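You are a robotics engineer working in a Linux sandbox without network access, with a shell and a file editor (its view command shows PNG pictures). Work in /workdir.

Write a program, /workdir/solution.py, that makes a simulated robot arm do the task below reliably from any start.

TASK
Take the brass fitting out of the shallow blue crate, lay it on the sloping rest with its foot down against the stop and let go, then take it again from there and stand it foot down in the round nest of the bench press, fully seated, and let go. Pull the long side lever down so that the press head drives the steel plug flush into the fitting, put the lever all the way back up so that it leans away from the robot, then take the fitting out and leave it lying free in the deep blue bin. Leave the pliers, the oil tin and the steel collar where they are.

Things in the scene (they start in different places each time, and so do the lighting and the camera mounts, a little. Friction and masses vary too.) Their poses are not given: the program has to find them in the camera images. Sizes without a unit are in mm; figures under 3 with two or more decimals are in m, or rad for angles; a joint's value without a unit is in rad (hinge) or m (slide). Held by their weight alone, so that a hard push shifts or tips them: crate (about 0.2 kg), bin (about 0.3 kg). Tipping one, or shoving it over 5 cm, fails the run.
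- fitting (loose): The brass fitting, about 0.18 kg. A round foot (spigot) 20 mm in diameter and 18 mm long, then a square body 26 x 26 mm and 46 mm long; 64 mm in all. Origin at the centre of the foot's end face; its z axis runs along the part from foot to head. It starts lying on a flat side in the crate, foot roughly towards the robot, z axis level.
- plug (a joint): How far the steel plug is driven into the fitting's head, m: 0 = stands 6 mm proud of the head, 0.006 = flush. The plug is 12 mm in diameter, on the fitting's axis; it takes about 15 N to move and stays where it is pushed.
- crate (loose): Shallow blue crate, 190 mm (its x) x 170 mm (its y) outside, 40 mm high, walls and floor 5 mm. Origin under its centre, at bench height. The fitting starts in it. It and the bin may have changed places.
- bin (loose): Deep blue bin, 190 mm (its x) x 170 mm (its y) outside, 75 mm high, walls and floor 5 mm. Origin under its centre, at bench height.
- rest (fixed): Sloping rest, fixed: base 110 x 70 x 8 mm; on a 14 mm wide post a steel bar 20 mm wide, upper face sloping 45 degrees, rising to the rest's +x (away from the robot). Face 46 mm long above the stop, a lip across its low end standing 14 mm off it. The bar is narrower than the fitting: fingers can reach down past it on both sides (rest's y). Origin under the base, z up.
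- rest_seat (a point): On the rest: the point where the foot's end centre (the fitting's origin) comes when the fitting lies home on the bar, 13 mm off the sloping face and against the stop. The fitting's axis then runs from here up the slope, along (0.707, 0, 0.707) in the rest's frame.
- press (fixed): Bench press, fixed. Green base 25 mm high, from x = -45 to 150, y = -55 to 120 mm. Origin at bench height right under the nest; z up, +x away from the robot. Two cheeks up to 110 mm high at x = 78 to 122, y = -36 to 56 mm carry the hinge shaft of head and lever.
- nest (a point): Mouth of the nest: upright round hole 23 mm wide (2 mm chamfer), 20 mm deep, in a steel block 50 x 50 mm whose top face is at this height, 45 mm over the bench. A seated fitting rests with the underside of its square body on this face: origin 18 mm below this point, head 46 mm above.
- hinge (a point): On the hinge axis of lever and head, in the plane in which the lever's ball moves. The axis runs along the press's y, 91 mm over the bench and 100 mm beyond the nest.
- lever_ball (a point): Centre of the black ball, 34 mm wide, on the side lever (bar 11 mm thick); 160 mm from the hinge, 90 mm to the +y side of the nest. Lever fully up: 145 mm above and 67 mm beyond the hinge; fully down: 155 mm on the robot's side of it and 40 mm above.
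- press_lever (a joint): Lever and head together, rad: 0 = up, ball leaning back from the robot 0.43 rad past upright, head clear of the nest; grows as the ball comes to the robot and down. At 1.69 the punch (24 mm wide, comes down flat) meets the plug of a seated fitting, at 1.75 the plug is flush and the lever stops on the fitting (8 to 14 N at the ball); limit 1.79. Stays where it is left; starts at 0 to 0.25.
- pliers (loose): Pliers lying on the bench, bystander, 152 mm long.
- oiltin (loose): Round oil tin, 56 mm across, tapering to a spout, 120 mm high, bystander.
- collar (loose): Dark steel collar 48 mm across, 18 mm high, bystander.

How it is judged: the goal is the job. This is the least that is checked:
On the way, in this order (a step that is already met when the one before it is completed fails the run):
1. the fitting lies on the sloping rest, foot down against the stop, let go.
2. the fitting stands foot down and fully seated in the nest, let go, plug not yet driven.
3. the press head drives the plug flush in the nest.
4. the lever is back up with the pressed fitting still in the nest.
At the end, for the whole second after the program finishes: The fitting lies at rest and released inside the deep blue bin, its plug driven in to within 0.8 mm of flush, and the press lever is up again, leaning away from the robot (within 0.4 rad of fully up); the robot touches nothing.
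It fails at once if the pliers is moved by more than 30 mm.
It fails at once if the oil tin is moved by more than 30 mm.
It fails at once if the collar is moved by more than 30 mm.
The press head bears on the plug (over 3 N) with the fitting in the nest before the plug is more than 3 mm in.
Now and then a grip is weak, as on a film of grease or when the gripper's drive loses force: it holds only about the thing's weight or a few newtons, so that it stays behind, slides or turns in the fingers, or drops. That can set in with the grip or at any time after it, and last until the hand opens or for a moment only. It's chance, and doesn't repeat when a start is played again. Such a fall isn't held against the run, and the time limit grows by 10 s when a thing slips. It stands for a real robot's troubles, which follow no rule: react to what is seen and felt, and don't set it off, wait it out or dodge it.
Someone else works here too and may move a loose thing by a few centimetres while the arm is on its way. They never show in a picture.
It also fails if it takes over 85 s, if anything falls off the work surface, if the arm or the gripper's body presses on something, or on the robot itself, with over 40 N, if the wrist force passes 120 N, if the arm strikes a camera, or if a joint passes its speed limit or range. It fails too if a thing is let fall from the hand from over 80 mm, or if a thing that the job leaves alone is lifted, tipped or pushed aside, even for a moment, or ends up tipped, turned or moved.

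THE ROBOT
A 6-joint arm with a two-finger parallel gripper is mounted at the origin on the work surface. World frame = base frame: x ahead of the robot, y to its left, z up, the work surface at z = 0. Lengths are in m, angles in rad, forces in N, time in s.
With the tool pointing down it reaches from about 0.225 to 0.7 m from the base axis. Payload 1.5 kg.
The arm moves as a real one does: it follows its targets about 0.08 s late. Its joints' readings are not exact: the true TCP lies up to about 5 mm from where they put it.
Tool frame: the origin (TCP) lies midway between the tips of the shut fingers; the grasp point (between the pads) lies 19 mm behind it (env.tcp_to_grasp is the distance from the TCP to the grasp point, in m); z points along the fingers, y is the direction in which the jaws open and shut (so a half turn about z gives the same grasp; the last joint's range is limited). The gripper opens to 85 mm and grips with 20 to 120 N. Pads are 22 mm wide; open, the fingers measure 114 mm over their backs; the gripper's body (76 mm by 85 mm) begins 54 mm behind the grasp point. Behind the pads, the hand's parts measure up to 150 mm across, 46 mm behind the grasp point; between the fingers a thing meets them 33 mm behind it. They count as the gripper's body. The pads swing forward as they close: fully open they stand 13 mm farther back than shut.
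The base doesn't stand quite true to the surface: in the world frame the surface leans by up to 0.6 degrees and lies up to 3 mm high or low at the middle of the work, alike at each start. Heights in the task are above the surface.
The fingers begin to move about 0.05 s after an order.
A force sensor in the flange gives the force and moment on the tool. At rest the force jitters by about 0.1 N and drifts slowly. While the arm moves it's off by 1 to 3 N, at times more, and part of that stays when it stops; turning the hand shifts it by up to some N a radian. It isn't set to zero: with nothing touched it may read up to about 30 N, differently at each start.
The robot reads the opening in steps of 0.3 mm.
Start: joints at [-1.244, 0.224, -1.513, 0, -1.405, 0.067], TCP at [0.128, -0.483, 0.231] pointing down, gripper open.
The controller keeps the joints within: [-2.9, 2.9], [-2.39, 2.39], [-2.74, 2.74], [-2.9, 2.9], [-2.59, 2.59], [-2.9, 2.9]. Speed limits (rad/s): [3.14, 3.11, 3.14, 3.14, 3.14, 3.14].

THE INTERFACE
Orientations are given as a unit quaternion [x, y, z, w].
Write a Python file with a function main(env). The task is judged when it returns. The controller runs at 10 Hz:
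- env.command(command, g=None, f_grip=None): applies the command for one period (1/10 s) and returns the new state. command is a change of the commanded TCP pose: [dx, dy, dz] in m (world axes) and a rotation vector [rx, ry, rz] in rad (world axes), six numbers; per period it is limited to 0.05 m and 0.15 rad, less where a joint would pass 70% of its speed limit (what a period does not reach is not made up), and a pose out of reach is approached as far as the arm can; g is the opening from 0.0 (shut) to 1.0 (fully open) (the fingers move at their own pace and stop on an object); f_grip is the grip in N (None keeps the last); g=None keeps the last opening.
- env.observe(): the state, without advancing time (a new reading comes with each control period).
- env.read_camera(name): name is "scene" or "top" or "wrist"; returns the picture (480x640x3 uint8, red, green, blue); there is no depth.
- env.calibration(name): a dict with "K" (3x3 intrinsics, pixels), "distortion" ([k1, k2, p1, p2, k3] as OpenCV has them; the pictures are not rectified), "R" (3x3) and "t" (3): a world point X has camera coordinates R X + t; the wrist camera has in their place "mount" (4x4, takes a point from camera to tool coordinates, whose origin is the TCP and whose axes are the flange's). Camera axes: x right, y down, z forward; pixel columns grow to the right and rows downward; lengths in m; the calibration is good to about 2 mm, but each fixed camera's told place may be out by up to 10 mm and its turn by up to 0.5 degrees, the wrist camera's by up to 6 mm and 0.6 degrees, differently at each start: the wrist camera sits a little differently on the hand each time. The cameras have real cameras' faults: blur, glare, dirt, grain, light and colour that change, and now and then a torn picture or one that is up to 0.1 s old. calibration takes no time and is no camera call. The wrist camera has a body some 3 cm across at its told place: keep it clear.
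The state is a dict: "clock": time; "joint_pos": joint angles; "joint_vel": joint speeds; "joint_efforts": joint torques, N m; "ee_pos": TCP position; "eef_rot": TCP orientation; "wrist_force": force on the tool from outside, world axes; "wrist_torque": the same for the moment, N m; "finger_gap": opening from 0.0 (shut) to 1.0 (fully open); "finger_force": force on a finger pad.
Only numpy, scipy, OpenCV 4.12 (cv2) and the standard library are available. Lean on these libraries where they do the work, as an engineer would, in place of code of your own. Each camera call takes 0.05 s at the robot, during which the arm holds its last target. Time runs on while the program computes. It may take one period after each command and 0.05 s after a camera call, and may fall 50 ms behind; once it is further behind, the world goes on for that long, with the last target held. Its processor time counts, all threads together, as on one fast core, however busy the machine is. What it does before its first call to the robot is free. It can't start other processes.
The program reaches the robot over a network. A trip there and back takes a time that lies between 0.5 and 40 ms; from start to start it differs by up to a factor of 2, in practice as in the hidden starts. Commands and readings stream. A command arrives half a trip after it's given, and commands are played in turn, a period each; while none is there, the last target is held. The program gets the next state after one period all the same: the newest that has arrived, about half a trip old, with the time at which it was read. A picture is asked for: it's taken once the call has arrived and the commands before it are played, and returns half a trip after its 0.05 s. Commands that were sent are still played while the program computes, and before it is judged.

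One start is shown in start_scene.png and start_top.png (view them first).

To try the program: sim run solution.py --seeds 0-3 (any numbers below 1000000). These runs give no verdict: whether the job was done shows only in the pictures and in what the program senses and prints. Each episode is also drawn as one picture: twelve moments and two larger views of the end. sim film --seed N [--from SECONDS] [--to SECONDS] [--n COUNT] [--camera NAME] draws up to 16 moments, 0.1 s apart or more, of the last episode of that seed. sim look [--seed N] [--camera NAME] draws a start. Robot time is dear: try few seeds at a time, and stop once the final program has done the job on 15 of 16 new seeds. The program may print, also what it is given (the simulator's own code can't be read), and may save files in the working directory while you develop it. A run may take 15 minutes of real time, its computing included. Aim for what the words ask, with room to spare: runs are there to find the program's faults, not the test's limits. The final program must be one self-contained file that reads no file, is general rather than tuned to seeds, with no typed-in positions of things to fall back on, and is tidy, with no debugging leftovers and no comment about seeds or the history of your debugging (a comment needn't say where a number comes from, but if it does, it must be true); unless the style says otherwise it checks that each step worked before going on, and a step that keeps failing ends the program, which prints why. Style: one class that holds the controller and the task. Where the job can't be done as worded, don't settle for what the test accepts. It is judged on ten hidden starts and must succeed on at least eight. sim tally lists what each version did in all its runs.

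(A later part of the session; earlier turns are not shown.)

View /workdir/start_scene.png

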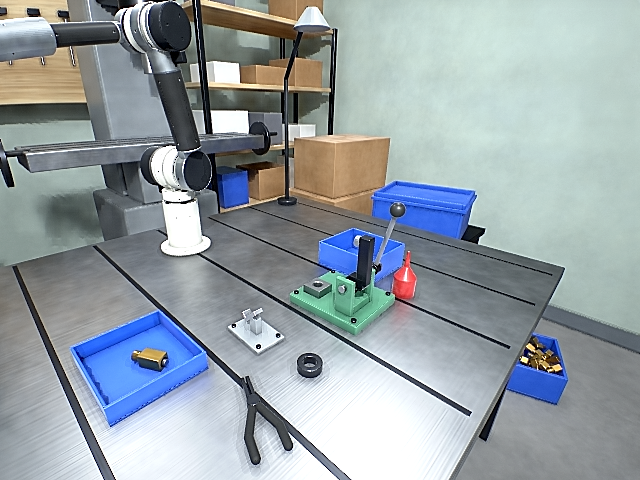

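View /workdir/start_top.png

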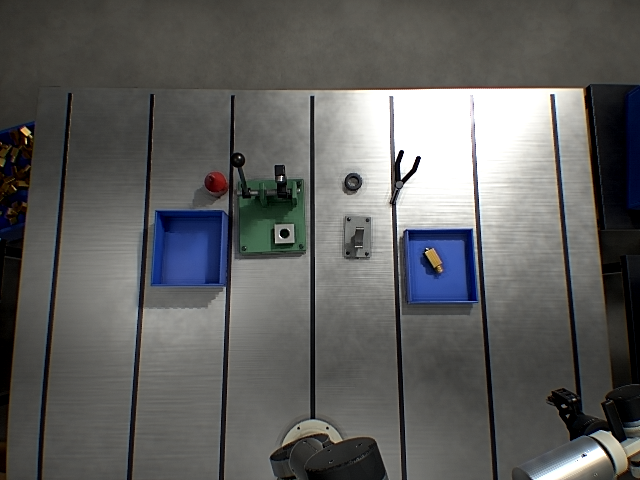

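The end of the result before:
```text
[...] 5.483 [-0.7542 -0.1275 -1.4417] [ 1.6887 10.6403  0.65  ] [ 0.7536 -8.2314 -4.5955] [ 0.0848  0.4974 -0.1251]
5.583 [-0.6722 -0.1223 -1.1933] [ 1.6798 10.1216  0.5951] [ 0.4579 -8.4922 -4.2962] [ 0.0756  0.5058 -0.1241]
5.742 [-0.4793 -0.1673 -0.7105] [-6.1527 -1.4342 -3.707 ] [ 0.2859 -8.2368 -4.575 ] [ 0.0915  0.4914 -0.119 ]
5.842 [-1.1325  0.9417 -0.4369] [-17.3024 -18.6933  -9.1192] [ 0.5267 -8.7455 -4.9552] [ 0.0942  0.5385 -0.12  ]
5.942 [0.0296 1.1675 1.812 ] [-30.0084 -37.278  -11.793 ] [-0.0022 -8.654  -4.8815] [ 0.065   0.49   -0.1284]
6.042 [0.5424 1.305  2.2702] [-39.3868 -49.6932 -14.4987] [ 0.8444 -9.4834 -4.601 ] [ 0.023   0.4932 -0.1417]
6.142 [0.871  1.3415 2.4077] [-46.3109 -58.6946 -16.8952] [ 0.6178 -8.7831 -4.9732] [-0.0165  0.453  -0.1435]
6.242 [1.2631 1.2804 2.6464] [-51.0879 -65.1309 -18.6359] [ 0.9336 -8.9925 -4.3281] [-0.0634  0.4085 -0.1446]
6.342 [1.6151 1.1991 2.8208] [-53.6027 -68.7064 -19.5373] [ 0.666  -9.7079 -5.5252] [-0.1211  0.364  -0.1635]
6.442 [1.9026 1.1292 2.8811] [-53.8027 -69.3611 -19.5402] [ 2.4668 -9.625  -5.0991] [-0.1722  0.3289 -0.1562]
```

```bash
cd /workdir; python3 -c "
import pickle,cv2,numpy as np
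log,sh,cal=pickle.load(open('data/p1.pkl','rb'))
W={s[0]:s[2][...,::-1] for s in sh if s[1]=='wrist'}
def z(n,x,y,w=200,h=260):
    I=W[n][y:y+h,x:x+w].astype(np.float32);I=(I/np.percentile(I,99.5)).clip(0,1)**.7*255
    return cv2.resize(I.astype(np.uint8),None,fx=3,fy=3,interpolation=cv2.INTER_CUBIC)
cv2.imwrite('m.png',np.vstack([np.hstack([z('restL',320,50),z('restR',100,40),z('rest0',210,40)]),np.hstack([z('nest45',440,150),z('rest45',200,170),z('rest25',200,140)])]))
def z2(n,x,y): 
    I=W[n][y:y+200,x:x+400].astype(np.float32);I=(I/255)**.5*255
    return cv2.resize(I.astype(np.uint8),None,fx=4,fy=4,interpolation=cv2.INTER_CUBIC)
cv2.imwrite('m2.png',np.vstack([z2('rest45',50,280),z2('g03',50,280)]))
"
```

View /workdir/m.png

View /workdir/m2.png

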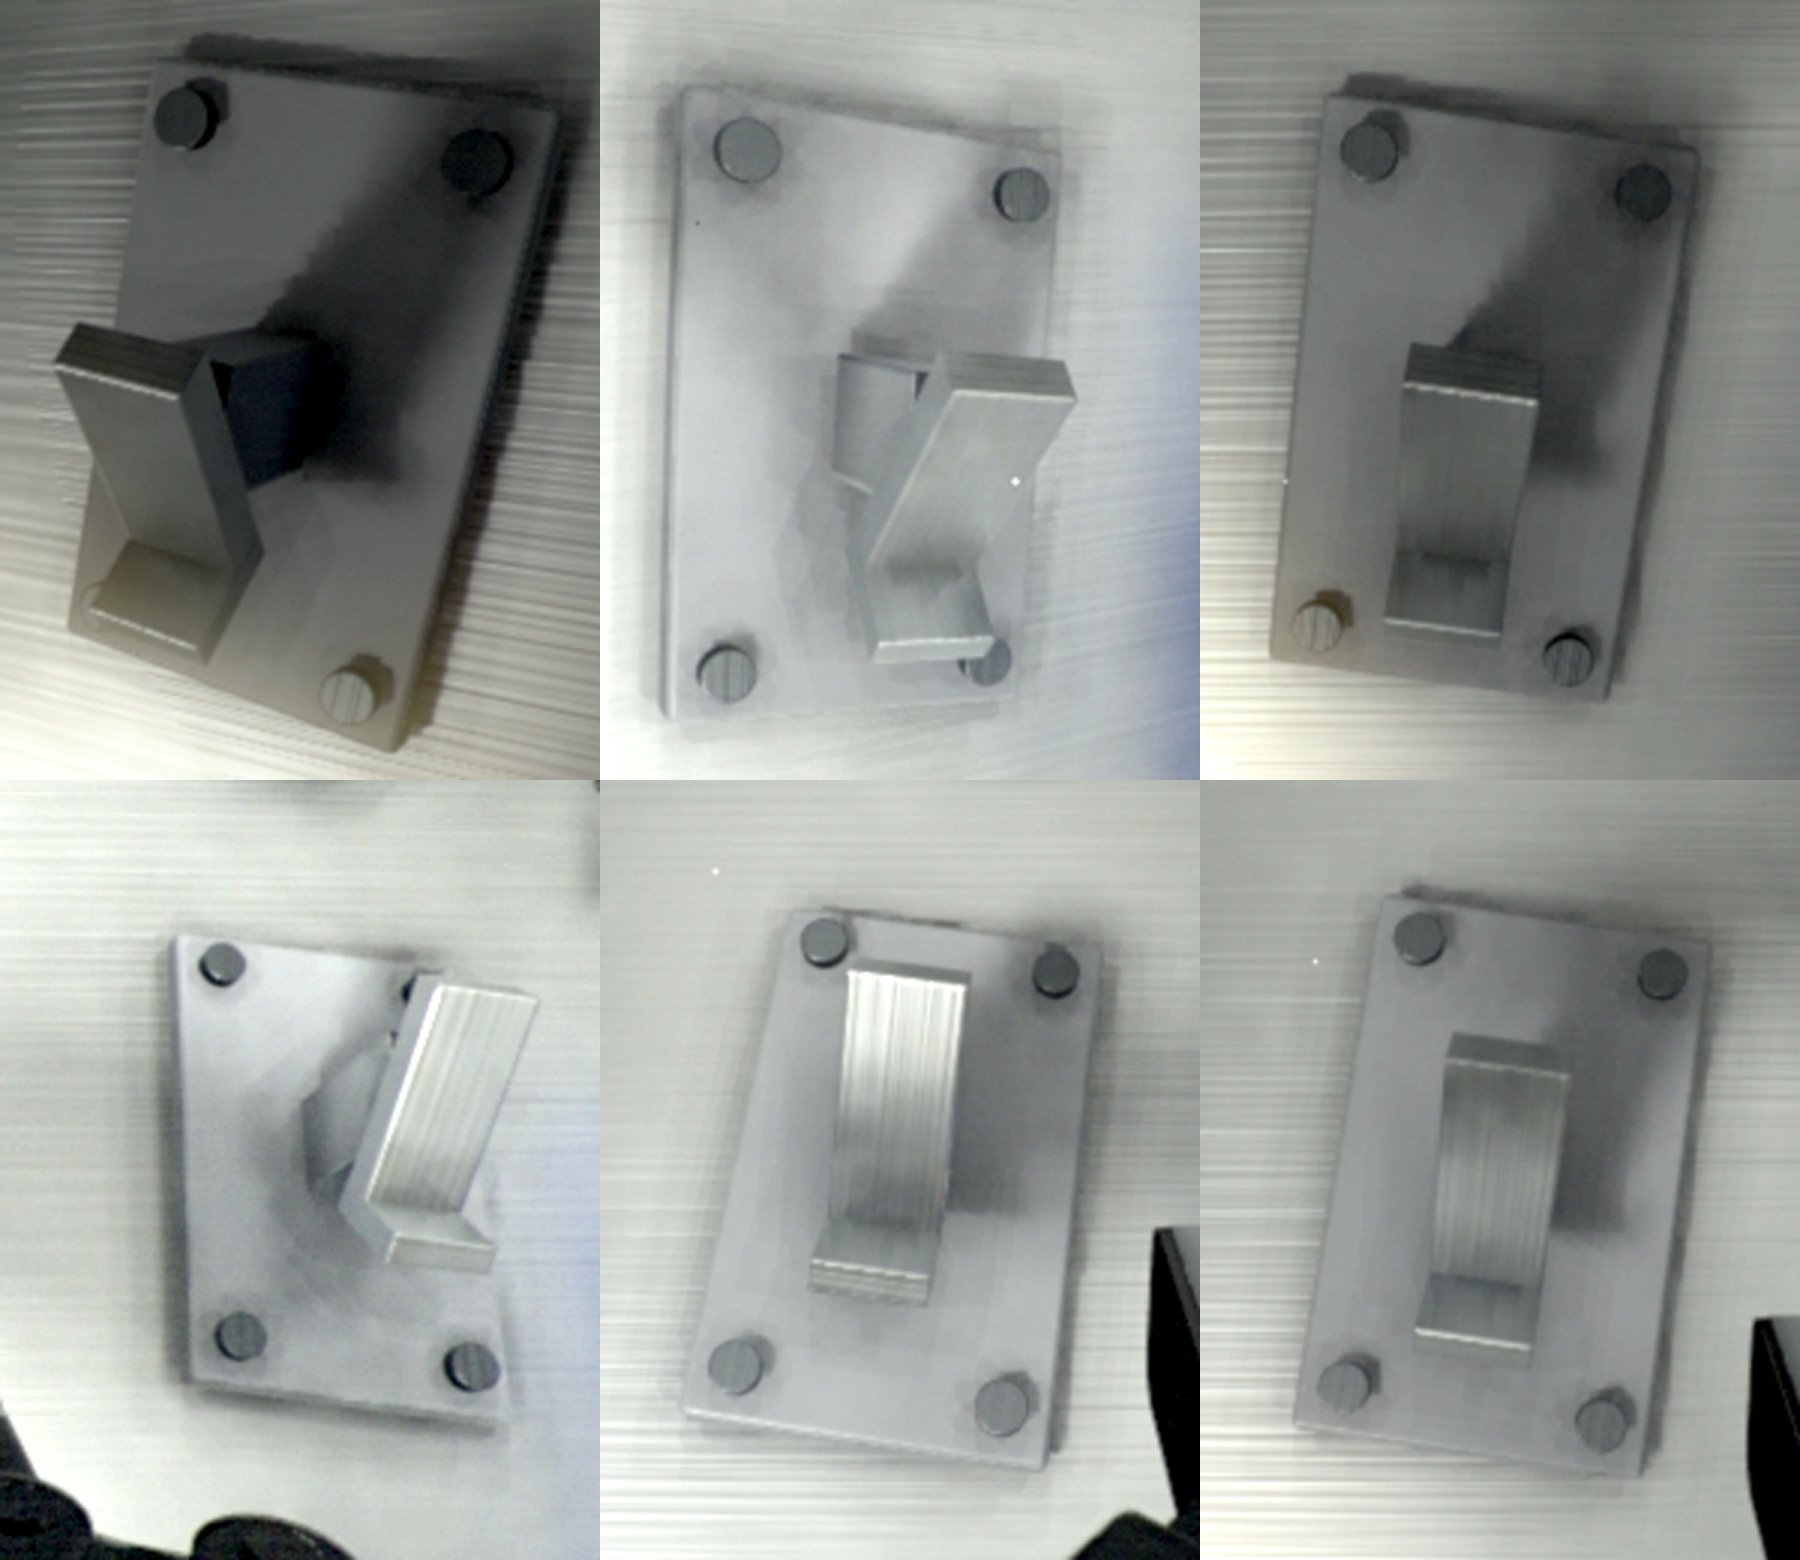

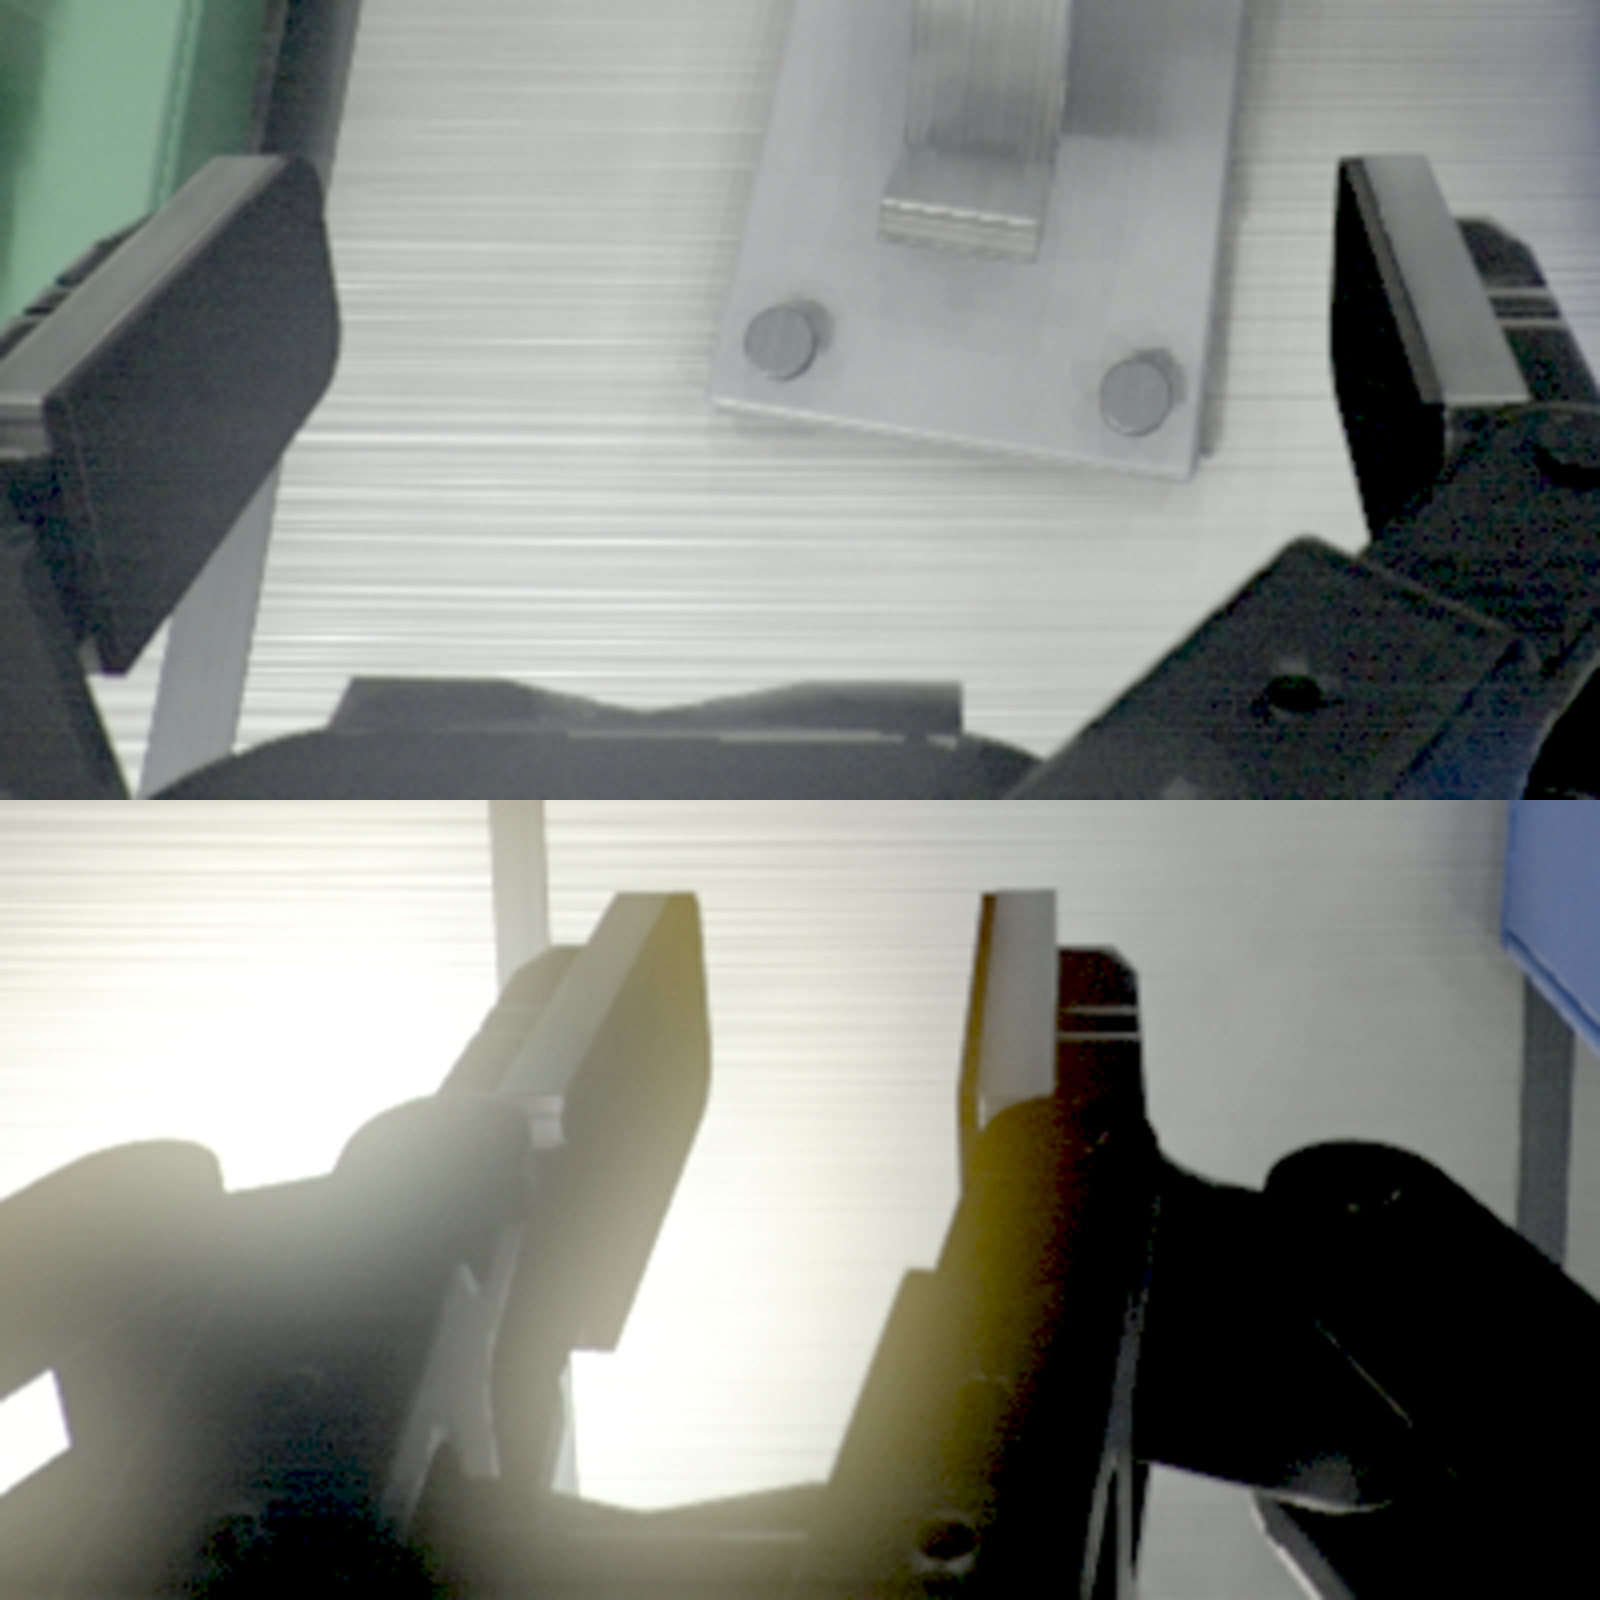

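```bash
cd /workdir; cat > dev/geo.py <<'E'
import pickle,cv2,numpy as np
from scipy.spatial.transform import Rotation as Ro
from scipy.optimize import least_squares
np.set_printoptions(precision=2,suppress=True,linewidth=170)
log,sh,cal=pickle.load(open('data/p1.pkl','rb'))
W={s[0]:s for s in sh if s[1]=='wrist'};c=cal['wrist']
V={'restL':((320,50,0,0),dict(bpp=(183,118),bpm=(476,160),bmm=(347,695),cpp=(152,58),cpm=(557,112),cmp=(69,627),cmm=(392,750),tp=(55,366),tm=(180,395),ep=(79,323),em=(209,353),lp=(91,611),lm=(196,648),ip=(130,541))),
'restR':((100,40,600,0),dict(bpp=(749,150),bpm=(1022,194),bmp=(727,674),bmm=(987,660),cpp=(683,88),cpm=(1061,153),cmp=(670,716),tp=(953,392),tm=(1077,399),ep=(940,353),em=(1064,361),lp=(878,644),lm=(993,637),op=(876,662),ip=(869,562))),
'rest0':((210,40,1200,0),dict(bpp=(1369,151),bpm=(1644,192),bmp=(1317,627),bmm=(1568,659),cpp=(1326,93),cpm=(1699,150),cmp=(1270,657),cmm=(1607,699),tp=(1404,383),tm=(1538,402),ep=(1411,344),em=(1542,362),lp=(1387,620),lm=(1501,634))),
'nest45':((440,150,0,780),dict(bpp=(224,963),bmp=(241,1335),bmm=(473,1365),tp=(441,984),tm=(539,997),lp=(397,1235),lm=(496,1245),ip=(367,1199),op=(392,1262),om=(491,1272))),
'rest45':((200,170,600,780),dict(bpp=(824,941),bpm=(1056,972),bmp=(735,1366),bmm=(1002,1406),tp=(848,970),tm=(968,983),lp=(812,1261),lm=(931,1276),op=(809,1289),om=(927,1305),cmp=(683,1410),cmm=(1043,1468))),
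'rest25':((200,140,1200,780),dict(bpp=(1419,938),bpm=(1662,973),bmp=(1344,1385),bmm=(1602,1423),tp=(1446,1061),tm=(1569,1077),ep=(1452,1033),em=(1571,1049),lp=(1416,1331),lm=(1531,1347),cpp=(1385,895),cpm=(1711,942),cmp=(1294,1422),cmm=(1640,1474)))}
def T(x): M=np.eye(4);M[:3,:3]=Ro.from_rotvec(x[3:]).as_matrix();M[:3,3]=x[:3];return M
def pt(k,g):
    s={'p':1,'m':-1}
    if k[0]=='b': return [g[0]*s[k[1]],g[1]*s[k[2]],g[2]]
    if k[0]=='c': return [55*s[k[1]],35*s[k[2]],8]
    i='telio'.index(k[0]);return [g[3+2*i],g[13]*s[k[1]],g[4+2*i]]
def res(x):
    r=[]
    for j,(n,((x0,y0,tx,ty),pts)) in enumerate(V.items()):
        s=W[n][3];E=T(np.r_[s['ee_pos'],Ro.from_quat(s['eef_rot']).as_rotvec()])
        M=np.linalg.inv(E@T(x[26+6*j:32+6*j])@c['mount']@T(x[6:12]))@T(x[:6])
        X=np.array([pt(k,x[12:26]) for k in pts])/1e3
        uv=cv2.projectPoints(X@M[:3,:3].T+M[:3,3],np.zeros(3),np.zeros(3),c['K'],c['distortion'])[0][:,0]
        r.append((uv-((np.array(list(pts.values()))-[tx,ty]+.5)/3-.5+[x0,y0])).ravel())
    return np.r_[np.concatenate(r)/.5,x[6:9]/.004,x[9:12]/.007,(x[26:].reshape(-1,6)/[.001,.001,.001,.002,.002,.002]).ravel()]
x0=np.r_[.532,-.095,0,0,0,-.1,np.zeros(6),45,25,11,10,70,15,65,-30,50,-20,40,-35,45,10,np.zeros(36)]
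o=least_squares(res,x0,x_scale='jac');x=o.x
print(x[:6]*1e3,'mount',x[6:12]*1e3);print(x[12:15],x[15:25].reshape(-1,2),x[25]);print(x[26:].reshape(-1,6)*1e3,np.std(o.fun[:-42])*.5)
print((c['mount']@T(x[6:12]))*1e3)
E
python3 dev/geo.py
```

```text
[ 539.07 -107.24   -4.33    9.17    5.51 -141.73] mount [ 3.96 -2.62 -2.61 -0.17  1.4  -1.19]
[45.9  25.5  12.21] [[ 11.98  70.44]
 [ 17.28  64.75]
 [-31.46  47.59]
 [-20.81  38.15]
 [-35.74  44.89]] 9.890974194397655
[[-0.18  0.56 -0.12 -2.87  0.52 -0.53]
 [-0.01  0.32 -0.28  0.36 -0.71 -0.52]
 [-0.21  0.53  0.79  0.48 -0.37  0.3 ]
 [ 0.   -2.96  0.03  0.88 -0.04  0.21]
 [-0.41  0.93 -0.05 -0.48  0.96  0.26]
 [ 1.    0.87 -0.49  1.68 -0.46  0.21]] 0.44587962680015436
[[   1.18 -959.23 -282.61   75.29]
 [1000.      0.59    2.19   21.58]
 [  -1.94 -282.62  959.23 -144.73]
 [   0.      0.      0.   1000.  ]]
```

```bash
cd /workdir; cat > dev/fing.py <<'E'
exec(open('dev/geo.py').read().replace('print','(lambda *a:0)'))
Mt=c['mount']@T(x[6:12]);M=np.linalg.inv(Mt)
ims=[s[2].astype(np.float32) for s in sh if s[1]=='wrist' and s[3]['finger_gap']>.99]
I=np.mean([(i/255)**.5 for i in ims],0)[...,::-1];I=((I-I.min())/(I.max()-I.min())*255).astype(np.uint8)
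Z=4;I=cv2.resize(I[300:480,20:480],None,fx=Z,fy=Z,interpolation=cv2.INTER_CUBIC)
def pr(X):
    X=np.array(X,float)/1e3;uv=cv2.projectPoints(X@M[:3,:3].T+M[:3,3],np.zeros(3),np.zeros(3),c['K'],c['distortion'])[0][:,0]
    return ((uv-[20,300]+.5)*Z-.5).round().astype(np.int32)
J=I.copy()
for s in(1,-1):
  for y in(42.5,50):
    cv2.polylines(J,[pr([[11,s*y,-13],[-11,s*y,-13],[-11,s*y,-50.5],[11,s*y,-50.5]])],True,(0,0,255) if y<45 else (0,255,0))
for xx in (37.5,): cv2.polylines(J,[pr([[xx,-19.5,-73],[xx,0,-73],[xx,19.5,-73],[0,19.5,-73]])],False,(255,0,0))
cv2.imwrite('m.png',np.vstack([I,J]))
E
python3 dev/fing.py
```

View /workdir/m.png

```text
Traceback (most recent call last):
  File "/workdir/dev/fing.py", line 1, in <module>
    exec(open('dev/geo.py').read().replace('print','(lambda *a:0)'))
    ~~~~^^^^^^^^^^^^^^^^^^^^^^^^^^^^^^^^^^^^^^^^^^^^^^^^^^^^^^^^^^^^
  File "<string>", line 4
    np.set_(lambda *a:0)options(precision=2,suppress=True,linewidth=170)
                        ^^^^^^^
SyntaxError: invalid syntax
```

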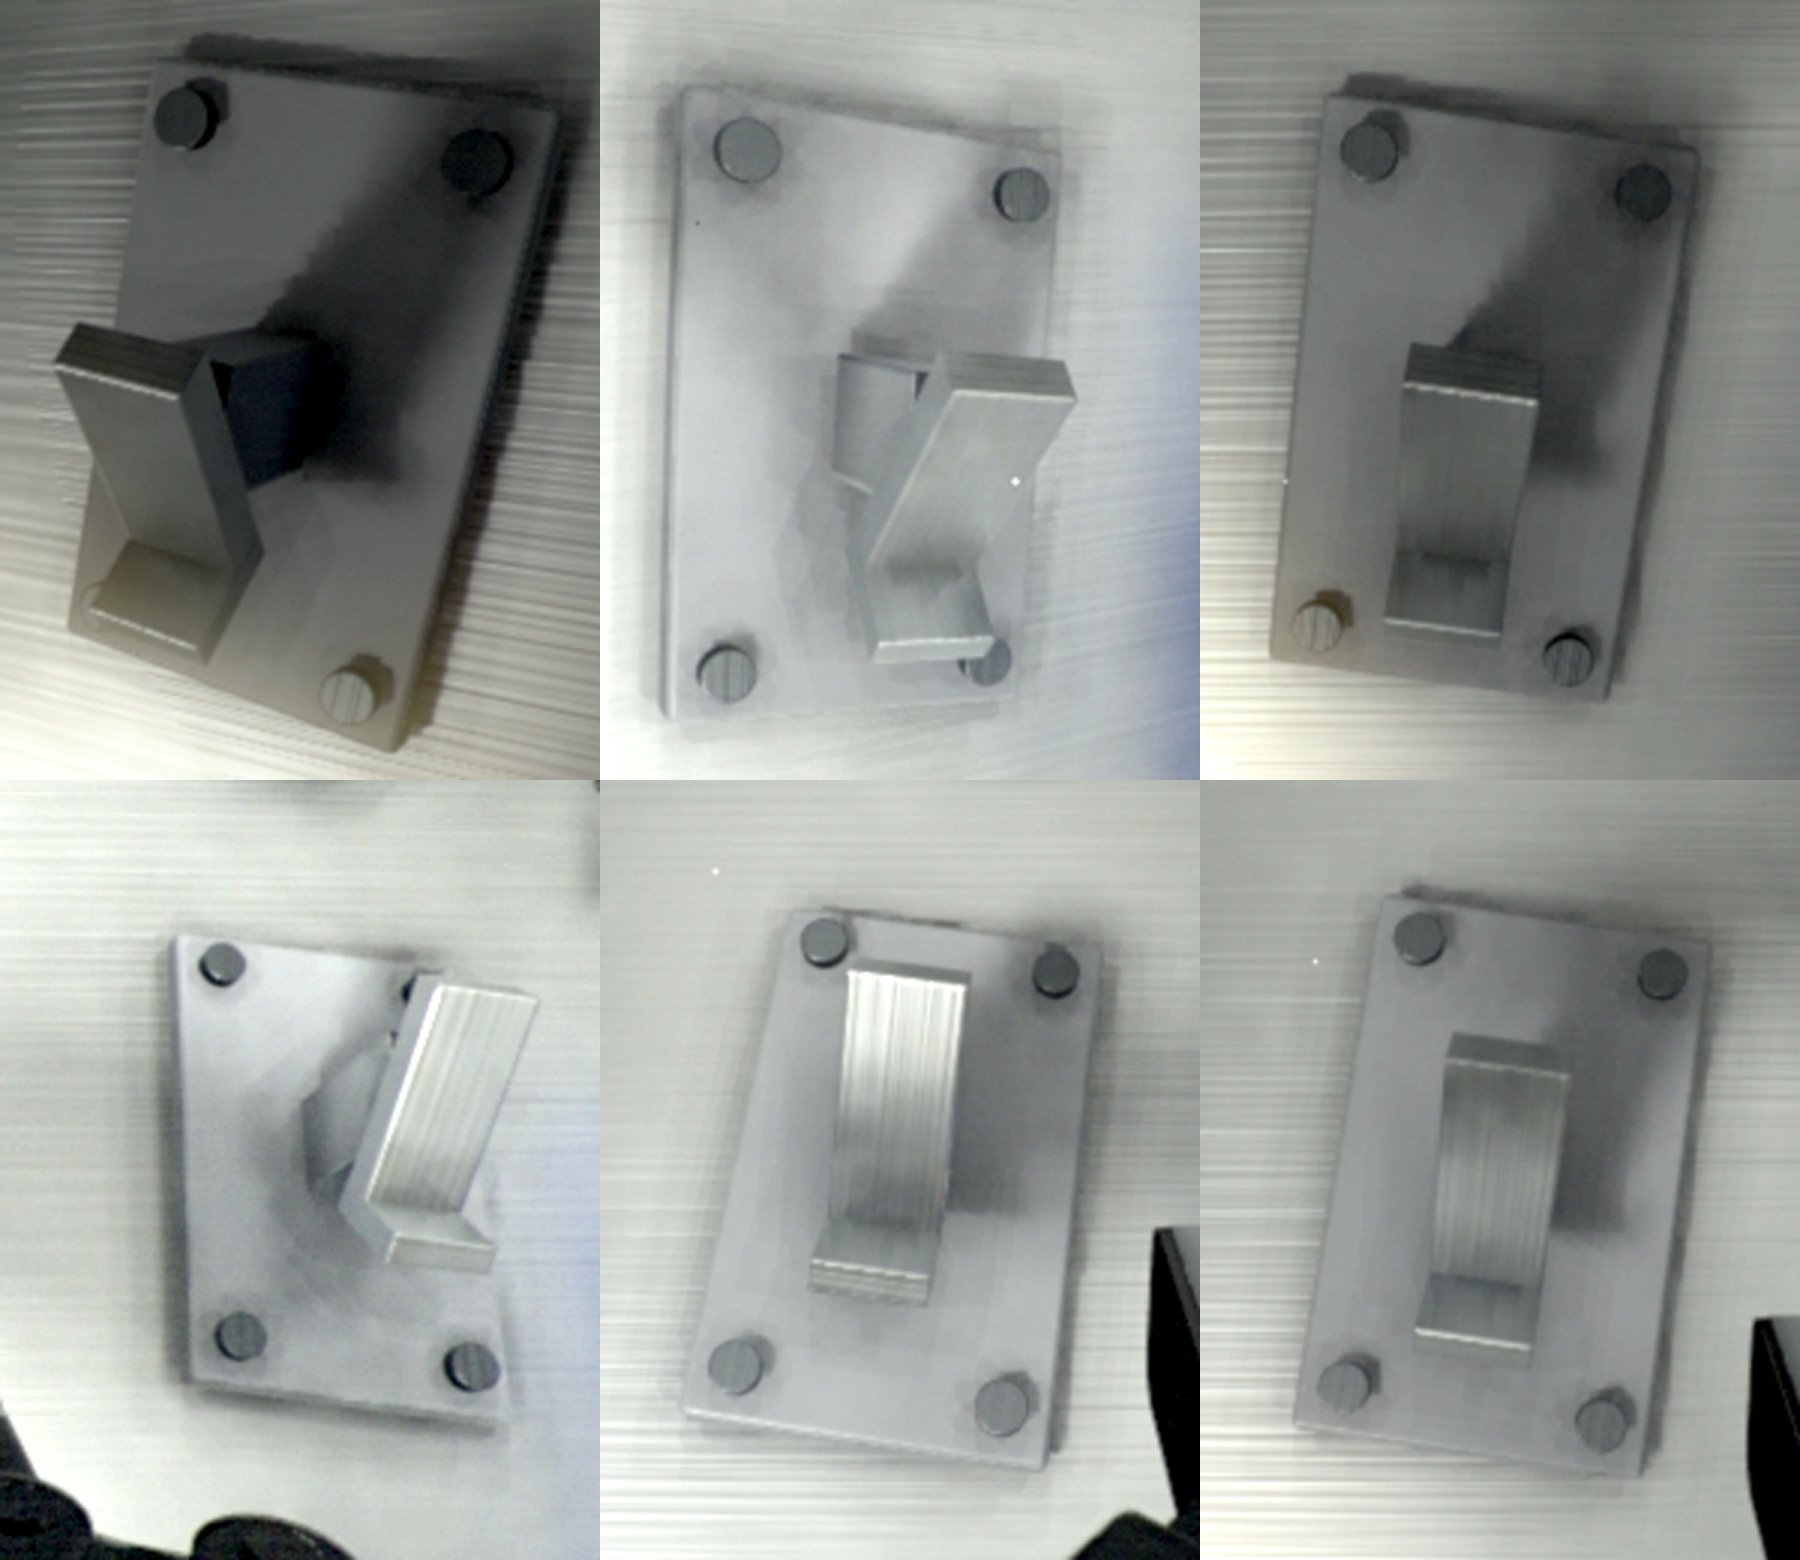

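```bash
cd /workdir; sed -i "s/.replace('print','(lambda \*a:0)')//" dev/fing.py; python3 dev/fing.py >/dev/null
```

View /workdir/m.png

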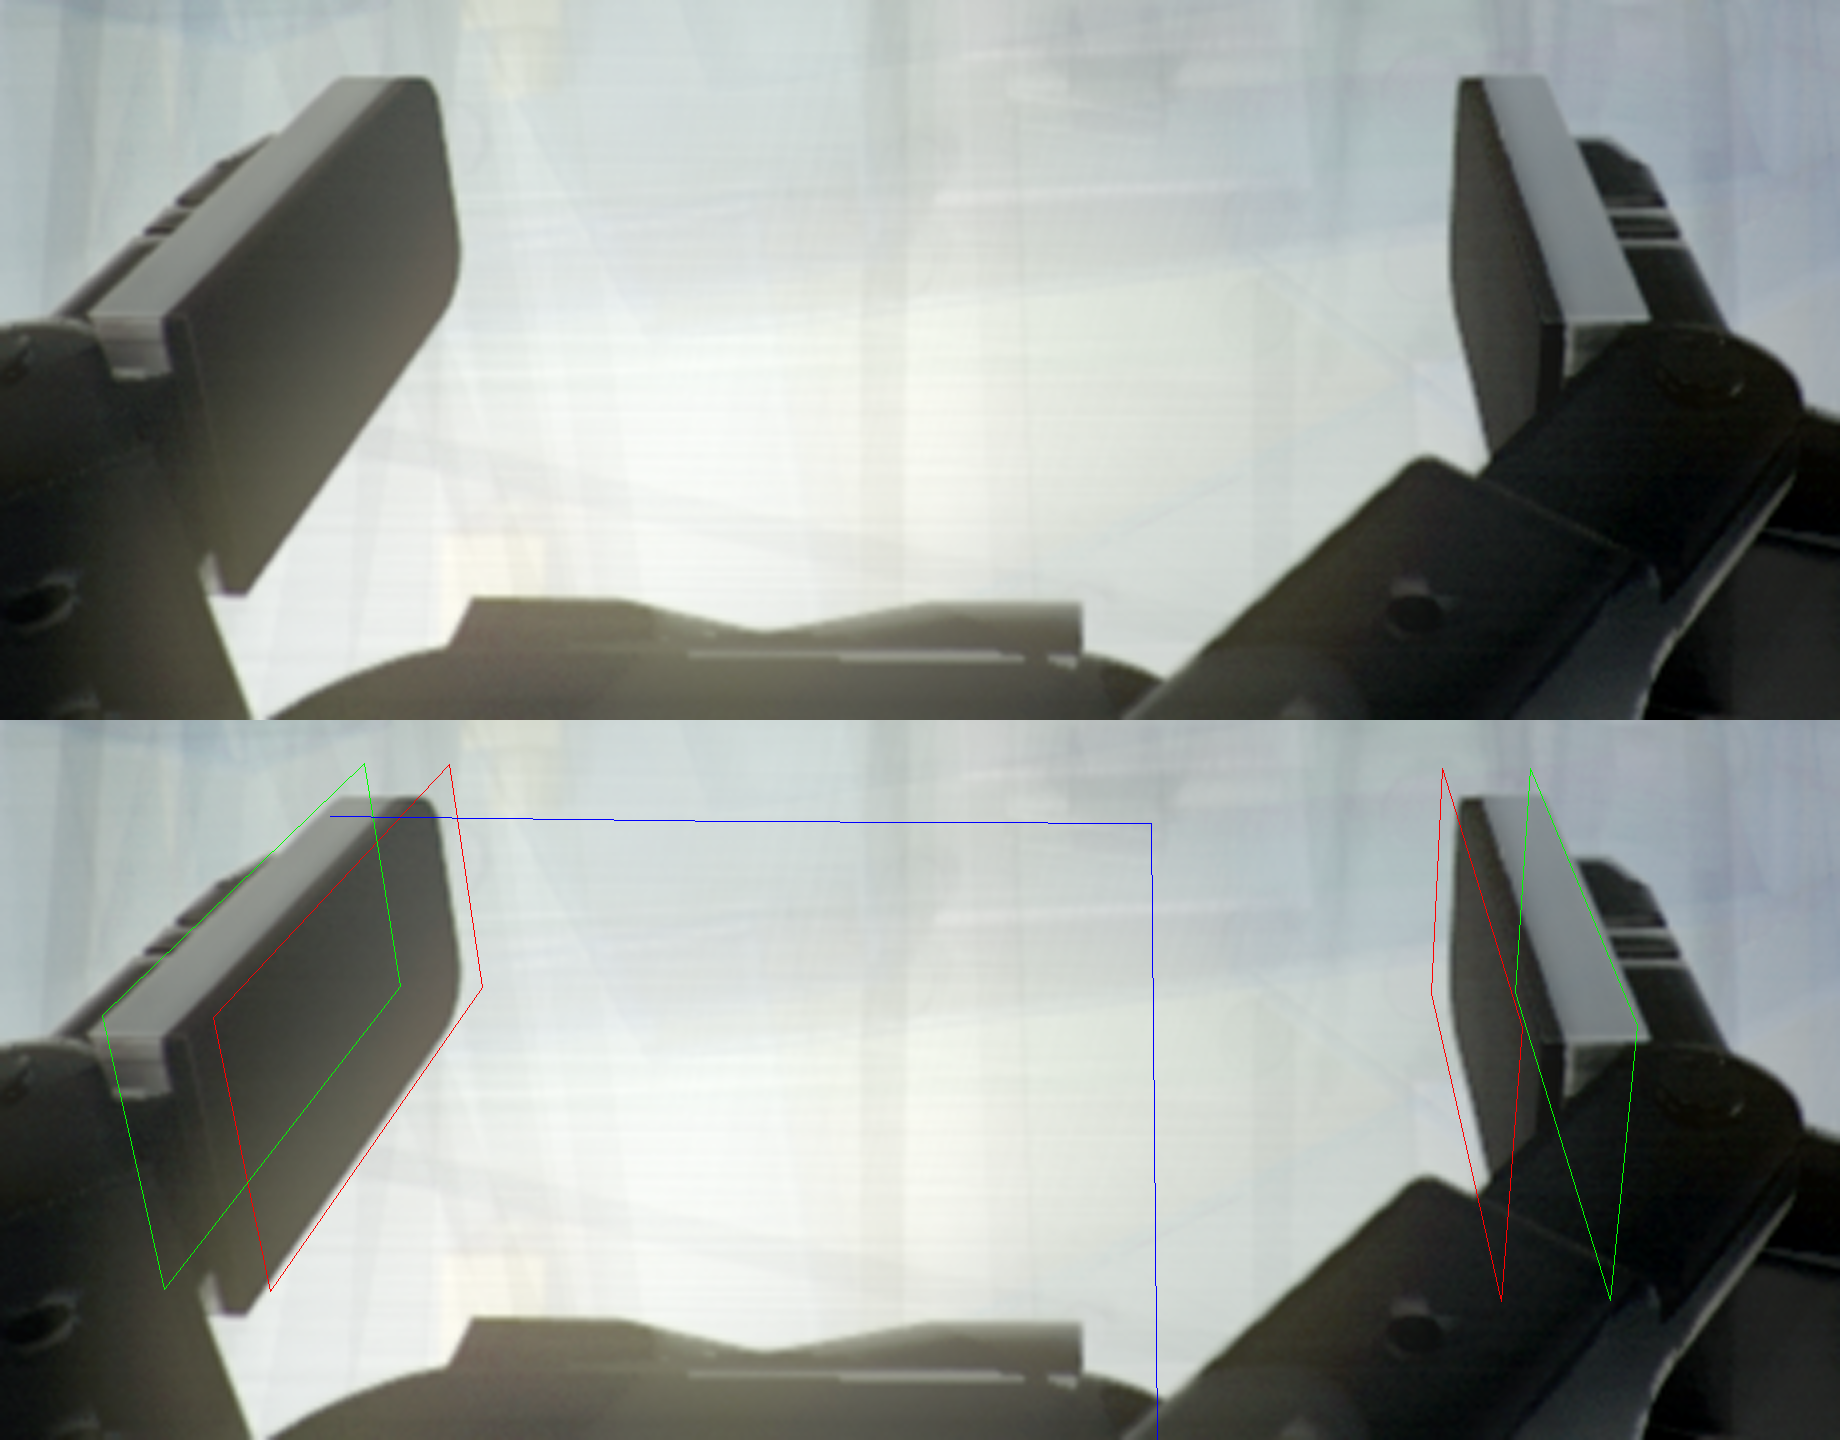

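```bash
cd /workdir; cat > dev/fing2.py <<'E'
exec(open('dev/geo.py').read())
xb=x[6:12].copy()
def prj(X,m):
    M=np.linalg.inv(c['mount']@T(m));X=np.array(X,float).reshape(-1,3)/1e3
    return cv2.projectPoints(X@M[:3,:3].T+M[:3,3],np.zeros(3),np.zeros(3),c['K'],c['distortion'])[0][:,0]
px=lambda p,o=(20,300):(np.array(p,float)+.5)/4-.5+o
def res2(v):
    m=v[:6];yo,zb,zt,px_,py_,pz_,nx,nz,iy,lx,lz,z3,y3=v[6:];r=[]
    def P(X,p,o=(20,300)): r.extend(prj(X,m)[0]-px(p,o))
    def L(A,B,*ps,o=(20,300)):
        Q=prj(np.linspace(A,B,40),m)
        for p in ps:
            q=px(p,o);i=min(np.argmin(np.linalg.norm(Q-q,axis=1)),38);d=Q[i+1]-Q[i];d/=np.linalg.norm(d);e=q-Q[i];r.append(d[0]*e[1]-d[1]*e[0])
    g=42.5
    P([11,-yo,zt],(340,77));P([11,yo,zt],(1546,77));P([11,-yo,zb],(88,318));P([11,yo,zb],(1650,321))
    P([11,g,zb],(1541,321));P([-11,-g,zb],(246,595))
    L([-11,-g,zb],[-11,-g,-13],(440,320));L([-11,g,zb],[-11,g,-13],(1456,315),(1490,455))
    L([11,-g,-13],[-11,-g,-13],(438,110),(459,230));L([11,g,-13],[-11,g,-13],(1457,100),(1451,240))
    P([px_,-py_,pz_],(473,598));P([px_,py_,pz_],(1081,603));P([nx,0,nz],(768,630));P([px_,-iy,pz_],(622,599));P([px_,iy,pz_],(935,603))
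    P([lx,-py_,lz],(450,648));P([lx,py_,lz],(1081,654))
    o=(50,80);g=y3
    L([11,-g,z3],[-11,-g,z3],(700,920),(709,1040),o=o);L([11,g,z3],[-11,g,z3],(979,920),(961,1060),o=o)
    P([11,-g-yo+42.5,z3+zt+13],(617,893),o);P([11,g+yo-42.5,z3+zt+13],(1056,890),o);P([-11,-g,z3+zb+13],(616,1351),o)
    return np.r_[np.array(r)/.3,m[:3]/.006,(m[3:]-xb[3:])/.004]
o=least_squares(res2,np.r_[xb,50,-50,-15,15,19,-70,15,-73,10,15,-75,-1,12.75],x_scale='jac');print(o.x[:6]*1e3,o.x[6:],o.fun*.3)
E
python3 dev/fing2.py | tail -5
```

```text
 [1000.      0.59    2.19   21.58]
 [  -1.94 -282.62  959.23 -144.73]
 [   0.      0.      0.   1000.  ]]
[ 3.27 -2.99  2.53 -1.49  2.97  1.38] [ 49.14 -49.03 -15.84  10.17  15.34 -71.35  10.18 -73.25   7.88   9.91 -74.39  -0.46  12.32] [-1.46 -0.81 -0.23 -0.35 -0.44 -1.03 -0.4  -0.31  0.36  0.08  0.8   0.52 -0.39  1.18  1.26 -0.5  -1.09 -0.34 -0.68  0.25 -0.18  0.6   0.09  0.   -0.   -0.3   0.13 -0.29
 -0.04  0.05 -0.04 -0.29  0.04  0.73  0.79 -0.35  4.91  0.19 -0.53 -1.16  0.33  1.28  1.37  0.16 -0.15  0.13 -0.1   0.12  0.19]
```

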